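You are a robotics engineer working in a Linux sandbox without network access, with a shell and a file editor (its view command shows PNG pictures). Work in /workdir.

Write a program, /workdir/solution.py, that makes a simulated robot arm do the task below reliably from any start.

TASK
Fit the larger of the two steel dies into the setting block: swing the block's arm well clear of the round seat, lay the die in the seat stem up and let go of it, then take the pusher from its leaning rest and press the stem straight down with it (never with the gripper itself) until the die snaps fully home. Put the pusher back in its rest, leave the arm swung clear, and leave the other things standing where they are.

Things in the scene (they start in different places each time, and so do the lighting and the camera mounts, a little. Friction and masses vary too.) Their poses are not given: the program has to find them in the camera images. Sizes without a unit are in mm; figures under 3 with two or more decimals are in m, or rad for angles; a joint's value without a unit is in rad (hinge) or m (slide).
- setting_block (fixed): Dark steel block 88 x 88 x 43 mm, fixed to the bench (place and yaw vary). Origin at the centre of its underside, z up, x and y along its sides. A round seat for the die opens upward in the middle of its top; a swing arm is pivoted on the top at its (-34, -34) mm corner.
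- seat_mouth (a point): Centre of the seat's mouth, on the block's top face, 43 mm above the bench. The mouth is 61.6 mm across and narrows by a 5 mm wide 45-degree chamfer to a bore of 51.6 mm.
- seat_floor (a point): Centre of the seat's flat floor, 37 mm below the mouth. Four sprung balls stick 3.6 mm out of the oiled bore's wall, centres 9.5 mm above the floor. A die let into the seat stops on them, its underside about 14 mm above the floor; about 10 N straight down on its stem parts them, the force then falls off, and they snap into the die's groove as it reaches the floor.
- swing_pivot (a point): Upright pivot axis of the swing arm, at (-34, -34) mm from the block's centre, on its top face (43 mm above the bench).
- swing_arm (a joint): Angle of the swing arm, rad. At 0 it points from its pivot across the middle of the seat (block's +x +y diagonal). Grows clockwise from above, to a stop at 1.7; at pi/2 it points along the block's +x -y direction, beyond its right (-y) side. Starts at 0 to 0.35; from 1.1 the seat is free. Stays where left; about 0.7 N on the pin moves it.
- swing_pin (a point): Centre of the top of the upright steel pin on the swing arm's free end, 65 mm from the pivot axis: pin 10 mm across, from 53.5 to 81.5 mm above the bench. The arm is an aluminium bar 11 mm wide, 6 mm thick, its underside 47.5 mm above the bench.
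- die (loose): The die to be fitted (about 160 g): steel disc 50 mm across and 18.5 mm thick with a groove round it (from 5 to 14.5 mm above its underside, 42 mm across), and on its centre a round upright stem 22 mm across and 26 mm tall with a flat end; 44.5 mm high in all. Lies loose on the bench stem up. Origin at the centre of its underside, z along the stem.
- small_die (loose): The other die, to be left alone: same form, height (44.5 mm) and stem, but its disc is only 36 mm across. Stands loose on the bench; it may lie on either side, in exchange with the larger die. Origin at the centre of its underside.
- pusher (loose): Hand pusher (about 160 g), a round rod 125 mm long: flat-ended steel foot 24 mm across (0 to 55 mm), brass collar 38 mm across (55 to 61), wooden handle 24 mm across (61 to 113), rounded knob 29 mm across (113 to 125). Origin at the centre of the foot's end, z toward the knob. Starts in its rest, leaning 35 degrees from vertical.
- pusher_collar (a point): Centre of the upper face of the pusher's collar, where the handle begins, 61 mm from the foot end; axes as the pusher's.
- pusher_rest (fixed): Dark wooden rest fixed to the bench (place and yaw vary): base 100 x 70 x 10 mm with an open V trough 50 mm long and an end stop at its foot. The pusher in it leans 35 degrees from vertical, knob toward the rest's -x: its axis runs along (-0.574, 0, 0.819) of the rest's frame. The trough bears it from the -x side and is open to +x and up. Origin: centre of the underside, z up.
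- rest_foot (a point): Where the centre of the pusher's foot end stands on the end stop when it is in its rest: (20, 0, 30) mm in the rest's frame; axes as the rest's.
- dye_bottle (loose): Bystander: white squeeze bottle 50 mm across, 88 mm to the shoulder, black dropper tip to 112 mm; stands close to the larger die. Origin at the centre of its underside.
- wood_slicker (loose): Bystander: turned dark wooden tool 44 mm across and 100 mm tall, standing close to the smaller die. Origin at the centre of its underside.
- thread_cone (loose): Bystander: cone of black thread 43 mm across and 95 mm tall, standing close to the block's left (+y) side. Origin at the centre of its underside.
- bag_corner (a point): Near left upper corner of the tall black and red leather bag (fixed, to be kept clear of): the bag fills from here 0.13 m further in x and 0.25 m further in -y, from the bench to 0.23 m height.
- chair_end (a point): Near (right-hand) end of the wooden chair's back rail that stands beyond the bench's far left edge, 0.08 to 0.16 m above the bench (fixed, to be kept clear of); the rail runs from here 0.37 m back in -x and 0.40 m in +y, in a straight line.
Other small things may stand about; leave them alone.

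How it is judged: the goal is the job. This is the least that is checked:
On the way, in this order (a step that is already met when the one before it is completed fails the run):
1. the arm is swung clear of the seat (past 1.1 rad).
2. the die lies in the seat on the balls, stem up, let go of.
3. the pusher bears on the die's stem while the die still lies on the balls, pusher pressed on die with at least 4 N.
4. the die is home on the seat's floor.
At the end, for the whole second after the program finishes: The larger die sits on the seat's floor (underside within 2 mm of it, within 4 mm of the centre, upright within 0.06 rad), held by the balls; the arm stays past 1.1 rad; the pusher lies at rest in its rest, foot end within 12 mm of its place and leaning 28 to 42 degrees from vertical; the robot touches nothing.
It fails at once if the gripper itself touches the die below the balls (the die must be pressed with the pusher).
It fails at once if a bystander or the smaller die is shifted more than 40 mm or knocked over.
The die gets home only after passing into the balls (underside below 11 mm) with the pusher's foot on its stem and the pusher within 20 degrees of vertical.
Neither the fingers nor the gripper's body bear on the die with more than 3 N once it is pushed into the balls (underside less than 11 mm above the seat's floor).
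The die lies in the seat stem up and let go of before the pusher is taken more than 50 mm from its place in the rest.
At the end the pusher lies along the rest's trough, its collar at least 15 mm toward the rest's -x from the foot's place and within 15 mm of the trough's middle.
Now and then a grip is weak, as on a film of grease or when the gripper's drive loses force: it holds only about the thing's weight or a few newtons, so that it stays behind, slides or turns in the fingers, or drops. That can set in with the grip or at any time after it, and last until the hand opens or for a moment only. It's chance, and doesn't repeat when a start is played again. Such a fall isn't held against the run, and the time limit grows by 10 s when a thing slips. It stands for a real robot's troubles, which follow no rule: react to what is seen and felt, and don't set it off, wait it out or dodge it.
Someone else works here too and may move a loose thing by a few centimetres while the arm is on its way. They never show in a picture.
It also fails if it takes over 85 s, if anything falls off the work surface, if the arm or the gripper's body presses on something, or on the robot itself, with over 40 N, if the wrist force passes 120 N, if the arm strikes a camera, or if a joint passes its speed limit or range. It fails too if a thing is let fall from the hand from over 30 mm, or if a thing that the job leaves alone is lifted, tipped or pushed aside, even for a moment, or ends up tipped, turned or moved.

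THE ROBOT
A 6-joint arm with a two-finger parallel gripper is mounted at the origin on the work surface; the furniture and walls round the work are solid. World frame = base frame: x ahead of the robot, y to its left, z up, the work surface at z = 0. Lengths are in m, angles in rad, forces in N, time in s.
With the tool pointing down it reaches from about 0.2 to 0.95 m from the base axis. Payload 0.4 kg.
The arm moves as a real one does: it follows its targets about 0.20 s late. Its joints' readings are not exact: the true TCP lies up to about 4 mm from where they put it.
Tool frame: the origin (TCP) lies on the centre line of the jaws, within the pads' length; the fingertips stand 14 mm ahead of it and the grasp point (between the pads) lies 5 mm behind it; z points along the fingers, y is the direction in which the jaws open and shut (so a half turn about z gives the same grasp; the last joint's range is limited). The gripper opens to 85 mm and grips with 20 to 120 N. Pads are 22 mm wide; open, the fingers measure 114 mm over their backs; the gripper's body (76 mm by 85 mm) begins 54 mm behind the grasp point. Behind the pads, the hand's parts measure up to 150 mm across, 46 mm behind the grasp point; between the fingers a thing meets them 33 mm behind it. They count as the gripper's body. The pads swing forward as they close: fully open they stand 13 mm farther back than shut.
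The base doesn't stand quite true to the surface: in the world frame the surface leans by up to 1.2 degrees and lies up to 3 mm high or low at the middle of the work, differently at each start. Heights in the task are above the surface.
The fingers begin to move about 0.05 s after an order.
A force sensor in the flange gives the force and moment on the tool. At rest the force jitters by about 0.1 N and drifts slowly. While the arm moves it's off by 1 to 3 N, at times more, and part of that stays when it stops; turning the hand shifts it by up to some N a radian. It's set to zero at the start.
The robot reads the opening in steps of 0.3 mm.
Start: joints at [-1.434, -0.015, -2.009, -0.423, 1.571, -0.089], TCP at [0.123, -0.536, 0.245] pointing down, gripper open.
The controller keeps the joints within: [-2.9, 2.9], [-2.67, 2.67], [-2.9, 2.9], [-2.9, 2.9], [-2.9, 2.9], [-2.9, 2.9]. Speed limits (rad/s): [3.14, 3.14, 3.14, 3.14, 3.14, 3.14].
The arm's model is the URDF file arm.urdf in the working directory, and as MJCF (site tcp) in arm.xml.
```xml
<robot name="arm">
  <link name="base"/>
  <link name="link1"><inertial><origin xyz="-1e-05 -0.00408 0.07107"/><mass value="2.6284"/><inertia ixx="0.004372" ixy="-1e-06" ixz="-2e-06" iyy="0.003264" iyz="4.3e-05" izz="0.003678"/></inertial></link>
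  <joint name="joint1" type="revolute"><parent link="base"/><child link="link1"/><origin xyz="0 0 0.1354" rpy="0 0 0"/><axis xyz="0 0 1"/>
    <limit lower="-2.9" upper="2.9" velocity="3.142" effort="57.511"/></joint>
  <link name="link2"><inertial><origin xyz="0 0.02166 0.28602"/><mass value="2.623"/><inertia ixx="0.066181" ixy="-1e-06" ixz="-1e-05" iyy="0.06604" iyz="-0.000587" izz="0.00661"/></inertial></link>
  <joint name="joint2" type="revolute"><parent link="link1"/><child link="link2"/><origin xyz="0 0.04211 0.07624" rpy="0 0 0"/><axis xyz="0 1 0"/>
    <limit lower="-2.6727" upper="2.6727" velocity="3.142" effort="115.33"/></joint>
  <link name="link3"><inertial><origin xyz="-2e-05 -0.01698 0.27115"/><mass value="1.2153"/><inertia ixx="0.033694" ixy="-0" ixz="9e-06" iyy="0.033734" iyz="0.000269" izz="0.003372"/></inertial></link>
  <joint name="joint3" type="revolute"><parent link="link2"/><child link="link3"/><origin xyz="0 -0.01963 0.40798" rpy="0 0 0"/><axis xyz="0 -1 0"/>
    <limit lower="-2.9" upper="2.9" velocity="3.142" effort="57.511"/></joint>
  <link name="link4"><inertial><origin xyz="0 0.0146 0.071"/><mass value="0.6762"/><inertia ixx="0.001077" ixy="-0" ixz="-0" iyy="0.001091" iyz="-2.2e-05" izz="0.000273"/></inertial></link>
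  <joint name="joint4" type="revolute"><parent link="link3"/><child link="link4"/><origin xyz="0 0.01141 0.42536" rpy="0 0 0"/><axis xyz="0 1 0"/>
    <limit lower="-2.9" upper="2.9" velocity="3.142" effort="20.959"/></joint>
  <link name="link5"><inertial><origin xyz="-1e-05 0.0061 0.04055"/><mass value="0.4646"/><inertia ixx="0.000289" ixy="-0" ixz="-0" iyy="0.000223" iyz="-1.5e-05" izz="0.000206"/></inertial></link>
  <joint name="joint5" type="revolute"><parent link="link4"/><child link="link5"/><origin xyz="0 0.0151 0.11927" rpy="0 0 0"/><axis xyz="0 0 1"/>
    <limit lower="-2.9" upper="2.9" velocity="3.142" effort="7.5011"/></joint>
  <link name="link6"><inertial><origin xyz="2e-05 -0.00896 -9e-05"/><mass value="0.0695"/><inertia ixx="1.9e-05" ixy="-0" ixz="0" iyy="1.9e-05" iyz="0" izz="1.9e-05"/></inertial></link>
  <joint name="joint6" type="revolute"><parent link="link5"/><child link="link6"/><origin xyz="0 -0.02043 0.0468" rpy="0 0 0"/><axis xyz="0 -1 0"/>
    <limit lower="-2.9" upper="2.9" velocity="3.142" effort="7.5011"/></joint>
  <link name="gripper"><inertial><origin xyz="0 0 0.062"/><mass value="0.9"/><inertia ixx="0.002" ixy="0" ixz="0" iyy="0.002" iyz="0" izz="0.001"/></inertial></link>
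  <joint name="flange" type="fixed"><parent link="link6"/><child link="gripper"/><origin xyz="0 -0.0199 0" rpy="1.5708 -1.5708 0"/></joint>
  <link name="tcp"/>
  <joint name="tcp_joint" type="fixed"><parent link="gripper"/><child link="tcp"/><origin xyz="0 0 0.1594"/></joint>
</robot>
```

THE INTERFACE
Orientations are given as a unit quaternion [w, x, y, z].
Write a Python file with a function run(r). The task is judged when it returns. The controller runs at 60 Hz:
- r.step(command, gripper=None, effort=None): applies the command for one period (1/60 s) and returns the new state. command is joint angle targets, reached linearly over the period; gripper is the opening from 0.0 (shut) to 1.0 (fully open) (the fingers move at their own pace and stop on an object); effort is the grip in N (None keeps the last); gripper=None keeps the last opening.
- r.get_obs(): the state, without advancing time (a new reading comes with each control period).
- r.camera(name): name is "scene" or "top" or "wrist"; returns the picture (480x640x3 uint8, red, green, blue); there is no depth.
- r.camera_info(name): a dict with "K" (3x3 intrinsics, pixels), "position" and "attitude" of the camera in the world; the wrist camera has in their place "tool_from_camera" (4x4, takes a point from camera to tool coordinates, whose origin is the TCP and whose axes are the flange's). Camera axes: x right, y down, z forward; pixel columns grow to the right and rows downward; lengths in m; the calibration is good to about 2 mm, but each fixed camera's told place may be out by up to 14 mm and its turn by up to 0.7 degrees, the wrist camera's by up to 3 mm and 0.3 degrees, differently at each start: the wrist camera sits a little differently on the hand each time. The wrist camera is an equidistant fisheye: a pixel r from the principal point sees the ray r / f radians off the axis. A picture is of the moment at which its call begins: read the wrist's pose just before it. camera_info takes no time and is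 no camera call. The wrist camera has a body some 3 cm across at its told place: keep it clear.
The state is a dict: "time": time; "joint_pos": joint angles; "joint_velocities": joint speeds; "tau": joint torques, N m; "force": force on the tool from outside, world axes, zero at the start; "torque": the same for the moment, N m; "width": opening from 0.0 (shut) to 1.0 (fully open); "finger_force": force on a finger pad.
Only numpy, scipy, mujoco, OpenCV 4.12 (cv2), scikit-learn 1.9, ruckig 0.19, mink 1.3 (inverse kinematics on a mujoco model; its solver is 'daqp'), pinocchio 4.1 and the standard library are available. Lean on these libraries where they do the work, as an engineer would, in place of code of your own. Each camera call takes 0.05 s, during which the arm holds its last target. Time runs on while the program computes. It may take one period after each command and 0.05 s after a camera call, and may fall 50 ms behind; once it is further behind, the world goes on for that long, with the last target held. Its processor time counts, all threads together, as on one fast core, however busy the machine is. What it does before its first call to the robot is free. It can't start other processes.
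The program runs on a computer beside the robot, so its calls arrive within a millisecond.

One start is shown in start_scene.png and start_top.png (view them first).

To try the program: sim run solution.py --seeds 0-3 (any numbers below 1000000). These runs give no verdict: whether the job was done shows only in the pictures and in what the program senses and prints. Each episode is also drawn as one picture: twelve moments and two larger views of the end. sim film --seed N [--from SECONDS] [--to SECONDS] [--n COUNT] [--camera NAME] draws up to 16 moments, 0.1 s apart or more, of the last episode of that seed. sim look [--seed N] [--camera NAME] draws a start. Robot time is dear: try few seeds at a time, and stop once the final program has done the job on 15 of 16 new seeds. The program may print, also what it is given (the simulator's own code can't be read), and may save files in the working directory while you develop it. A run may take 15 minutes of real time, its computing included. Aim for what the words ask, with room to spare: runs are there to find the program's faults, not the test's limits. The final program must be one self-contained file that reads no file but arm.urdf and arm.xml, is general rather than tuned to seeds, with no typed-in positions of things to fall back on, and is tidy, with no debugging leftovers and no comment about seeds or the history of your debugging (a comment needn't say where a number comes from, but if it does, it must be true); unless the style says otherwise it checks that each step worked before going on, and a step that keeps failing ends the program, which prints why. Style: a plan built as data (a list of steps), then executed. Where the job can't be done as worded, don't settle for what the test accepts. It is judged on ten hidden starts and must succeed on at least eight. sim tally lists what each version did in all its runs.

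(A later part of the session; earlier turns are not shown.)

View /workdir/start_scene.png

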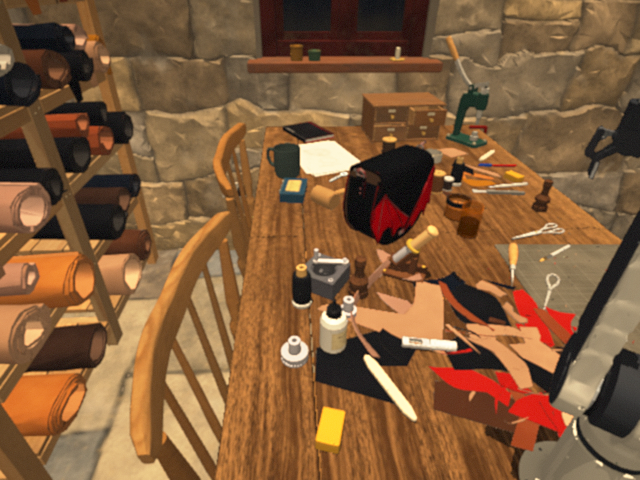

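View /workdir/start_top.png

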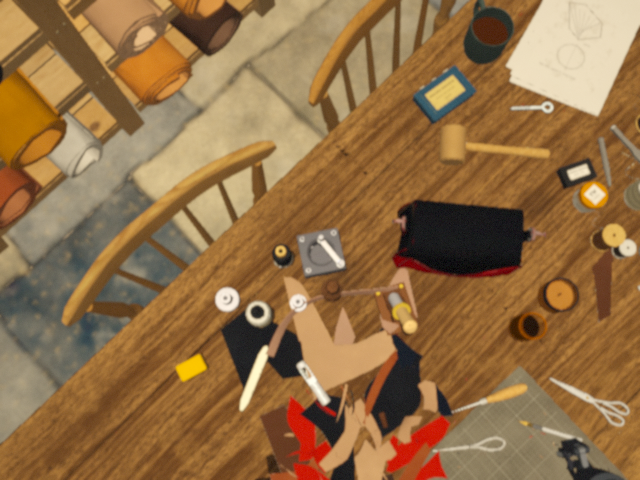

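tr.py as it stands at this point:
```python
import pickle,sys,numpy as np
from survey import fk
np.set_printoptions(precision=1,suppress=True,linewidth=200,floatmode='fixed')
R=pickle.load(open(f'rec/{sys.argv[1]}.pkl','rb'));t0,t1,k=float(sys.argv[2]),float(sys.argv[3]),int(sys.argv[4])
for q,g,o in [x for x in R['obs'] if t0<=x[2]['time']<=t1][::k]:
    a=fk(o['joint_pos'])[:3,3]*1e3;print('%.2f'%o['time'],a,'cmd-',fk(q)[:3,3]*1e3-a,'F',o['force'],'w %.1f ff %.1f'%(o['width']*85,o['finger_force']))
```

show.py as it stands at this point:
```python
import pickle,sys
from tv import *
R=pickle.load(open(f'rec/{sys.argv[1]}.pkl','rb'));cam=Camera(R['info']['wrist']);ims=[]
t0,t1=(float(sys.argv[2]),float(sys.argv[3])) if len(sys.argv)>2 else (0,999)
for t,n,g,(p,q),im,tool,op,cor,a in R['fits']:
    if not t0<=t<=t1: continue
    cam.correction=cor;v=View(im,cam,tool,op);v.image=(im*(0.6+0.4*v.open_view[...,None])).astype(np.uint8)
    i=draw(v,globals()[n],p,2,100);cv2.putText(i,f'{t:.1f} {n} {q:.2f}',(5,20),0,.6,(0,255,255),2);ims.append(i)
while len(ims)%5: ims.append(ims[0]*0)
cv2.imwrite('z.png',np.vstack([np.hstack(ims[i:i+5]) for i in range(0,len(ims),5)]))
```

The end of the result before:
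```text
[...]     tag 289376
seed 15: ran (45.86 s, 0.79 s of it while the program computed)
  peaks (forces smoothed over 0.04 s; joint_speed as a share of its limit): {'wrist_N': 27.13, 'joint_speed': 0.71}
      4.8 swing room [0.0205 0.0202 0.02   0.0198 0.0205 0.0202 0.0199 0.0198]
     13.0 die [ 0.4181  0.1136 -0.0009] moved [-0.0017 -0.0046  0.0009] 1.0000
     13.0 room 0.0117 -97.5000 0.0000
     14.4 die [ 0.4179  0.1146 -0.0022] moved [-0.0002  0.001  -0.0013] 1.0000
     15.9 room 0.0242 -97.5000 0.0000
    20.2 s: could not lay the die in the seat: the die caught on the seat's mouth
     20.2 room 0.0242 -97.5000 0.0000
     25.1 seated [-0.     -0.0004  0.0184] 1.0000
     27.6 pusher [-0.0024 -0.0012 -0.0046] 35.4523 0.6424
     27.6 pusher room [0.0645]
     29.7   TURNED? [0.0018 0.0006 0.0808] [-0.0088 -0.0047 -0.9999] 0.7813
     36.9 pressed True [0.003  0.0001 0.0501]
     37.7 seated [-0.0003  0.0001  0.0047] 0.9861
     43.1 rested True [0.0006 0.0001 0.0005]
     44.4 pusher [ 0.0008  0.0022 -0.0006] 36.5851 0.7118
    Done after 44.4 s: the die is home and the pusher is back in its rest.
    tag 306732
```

```bash
cd /workdir; grep -E "held|TURN" out1.txt; python tr.py 289376 17.8 20.1 5; python show.py 289376 18 19; cp z.png a.png; python show.py 289376 27 30;cp z.png b.png; python show.py 289376 32 33; python -c "
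import cv2,numpy as np;cv2.imwrite('z.png',np.vstack([cv2.imread('a.png')[:400],cv2.imread('b.png')[:800],cv2.imread('z.png')[:400]]))"
```

View /workdir/z.png

```text
     17.5 held [ 0.0001 -0.0001  0.0391] [-0.0012  0.0006 -1.    ] 0.9615 0.0197 59.5425
     19.9 held [ 0.0002 -0.0002  0.0389] [-0.002   0.0015 -1.    ] 1.0000 0.0197 59.5622
     28.7 held [ 0.0005 -0.0004  0.0871] [-0.0009 -0.0004 -1.    ] 0.5260 0.0230 77.9272
     28.7   TURNED? [0.0036 0.0004 0.0803] [-0.0325 -0.0027 -0.9995] 0.7040
     31.7 held [0.0061 0.0009 0.0805] [-0.0325 -0.002  -0.9995] 0.6609 0.0227 78.2761
     31.7   TURNED? [0.0045 0.0006 0.0874] [-0.0375 -0.0053 -0.9993] 0.7707
     39.8 held [0.006  0.0006 0.0805] [-0.0337 -0.0018 -0.9994] 0.8642 0.0227 78.4954
     18.2 held [ 0.     -0.0002  0.039 ] [-0.0015 -0.0001 -1.    ] 0.9487 0.0197 59.3387
     20.6 held [ 0.0002 -0.0002  0.0388] [-0.0027  0.0002 -1.    ] 0.9443 0.0197 59.3254
     29.3 held [-0.0006 -0.0004  0.0871] [-0.0011  0.0004 -1.    ] 0.5556 0.0230 77.9511
     29.3   TURNED? [-0.0296 -0.0005  0.0818] [ 0.3465 -0.0018 -0.938 ] 0.7143
     32.1 held [-0.0295 -0.0002  0.0818] [ 0.3465 -0.0016 -0.938 ] 0.5652 0.0227 78.2679
     32.1   TURNED? [0.0042 0.0003 0.0761] [-0.0343  0.0011 -0.9994] 0.9383
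     40.2 held [0.004  0.0004 0.0762] [-0.0329  0.0005 -0.9995] 0.8988 0.0227 78.4262
     18.4 held [-0.0002  0.      0.0396] [ 0.0017  0.0003 -1.    ] 0.9740 0.0197 59.8135
     20.8 held [-0.0003 -0.      0.0396] [ 0.0027  0.0011 -1.    ] 0.9481 0.0197 59.8666
     29.7 held [-0.0004 -0.0002  0.0872] [ 0.0001 -0.0012 -1.    ] 0.7343 0.0230 77.9267
     29.7   TURNED? [0.0018 0.0006 0.0808] [-0.0088 -0.0047 -0.9999] 0.7813
     32.8 held [-0.0003 -0.0002  0.0872] [-0.0011 -0.0016 -1.    ] 0.9157 0.0227 78.2669
     40.9 held [-0.0004 -0.0001  0.0872] [-0.0013 -0.0027 -1.    ] 0.9300 0.0227 78.8672
17.80 [527.0 -95.6  96.9] cmd- [15.3 -4.7 -0.2] F [-1.3  0.8 -2.0] w 19.7 ff 59.3
17.88 [533.7 -98.6  96.7] cmd- [15.4 -2.9  0.0] F [-1.9  0.4 -1.8] w 19.7 ff 59.3
17.97 [ 540.2 -100.3   96.6] cmd- [13.3 -1.9  0.1] F [ 0.0  0.6 -1.6] w 19.7 ff 59.3
18.05 [ 546.3 -102.0   96.7] cmd- [ 7.7 -0.3 -0.0] F [ 0.8 -0.5 -1.8] w 19.7 ff 59.3
18.13 [ 550.3 -102.8   96.8] cmd- [ 3.6  0.5 -0.1] F [ 0.4  0.3 -1.5] w 19.7 ff 59.3
18.22 [ 552.2 -102.9   96.7] cmd- [1.7 0.6 0.0] F [-0.4  0.2 -1.9] w 19.7 ff 59.3
18.35 [ 553.3 -102.7   96.6] cmd- [ 2.7  0.1 -0.6] F [-0.7  0.0 -2.0] w 19.7 ff 59.3
18.43 [ 554.2 -102.6   96.4] cmd- [ 7.3 -0.8 -2.4] F [-0.7 -0.1 -1.8] w 19.7 ff 59.3
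18.52 [ 556.6 -102.8   95.4] cmd- [11.9 -1.7 -3.9] F [-0.8  0.6 -1.4] w 19.7 ff 59.3
18.60 [ 561.1 -103.3   93.5] cmd- [13.6 -2.0 -4.2] F [-0.8  0.3 -2.3] w 19.7 ff 59.3
18.68 [ 567.0 -104.2   91.6] cmd- [10.8 -1.7 -4.4] F [-0.3 -0.1 -1.1] w 19.7 ff 59.3
18.77 [ 572.3 -105.0   89.8] cmd- [ 5.7 -0.9 -5.7] F [-0.6  0.7 -0.8] w 19.7 ff 59.3
18.85 [ 575.5 -105.4   87.4] cmd- [ 2.5 -0.4 -4.3] F [-0.2  0.5 -1.6] w 19.7 ff 59.3
18.93 [ 576.7 -105.6   85.0] cmd- [ 1.3 -0.3 -1.9] F [-0.0  0.2 -2.2] w 19.7 ff 59.3
19.02 [ 577.2 -105.7   83.7] cmd- [ 0.7 -0.2 -0.6] F [-0.7 -0.0 -1.5] w 19.7 ff 59.3
19.10 [ 577.6 -105.7   83.3] cmd- [ 0.3 -0.1 -0.2] F [-0.3  0.1 -1.7] w 19.7 ff 59.3
19.18 [ 577.8 -105.8   83.2] cmd- [ 0.1 -0.1 -2.1] F [-0.4 -0.0 -1.5] w 19.7 ff 59.3
19.27 [ 578.1 -105.8   82.7] cmd- [-0.1 -0.0 -4.2] F [ 0.0  0.2 -1.2] w 19.7 ff 59.3
19.35 [ 578.4 -105.9   81.4] cmd- [-0.5  0.0 -5.3] F [-0.5 -0.0 -1.2] w 19.7 ff 59.3
19.43 [ 578.8 -106.1   79.7] cmd- [-1.0  0.2 -6.1] F [-0.1  0.3 -1.0] w 19.7 ff 59.3
19.52 [ 579.3 -106.2   77.8] cmd- [-1.6  0.4 -6.7] F [-0.0  0.0 -1.6] w 19.7 ff 59.3
19.60 [ 579.7 -106.3   75.7] cmd- [-2.2  0.5 -7.2] F [-0.3  0.8 -1.7] w 19.7 ff 59.3
19.68 [ 579.5 -105.2   73.1] cmd- [-2.3 -0.6 -7.1] F [-4.0  1.8  3.7] w 19.7 ff 59.8
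19.77 [ 579.7 -104.6   72.3] cmd- [-1.9 -1.2  0.2] F [-17.2   2.8  21.0] w 19.7 ff 61.8
19.85 [ 579.7 -104.6   72.3] cmd- [-1.9 -1.2  0.2] F [-15.6   2.8  18.2] w 19.7 ff 61.5
19.93 [ 579.5 -104.6   72.4] cmd- [-1.7 -1.2  0.1] F [-7.6  1.8 10.2] w 19.7 ff 60.6
20.02 [ 579.2 -104.4   72.4] cmd- [-1.5 -1.4  0.2] F [-4.8  0.9  7.5] w 19.7 ff 60.3
20.10 [ 579.1 -104.4   72.4] cmd- [-1.3 -1.4  4.0] F [-2.8  0.5  5.7] w 19.7 ff 60.1
```

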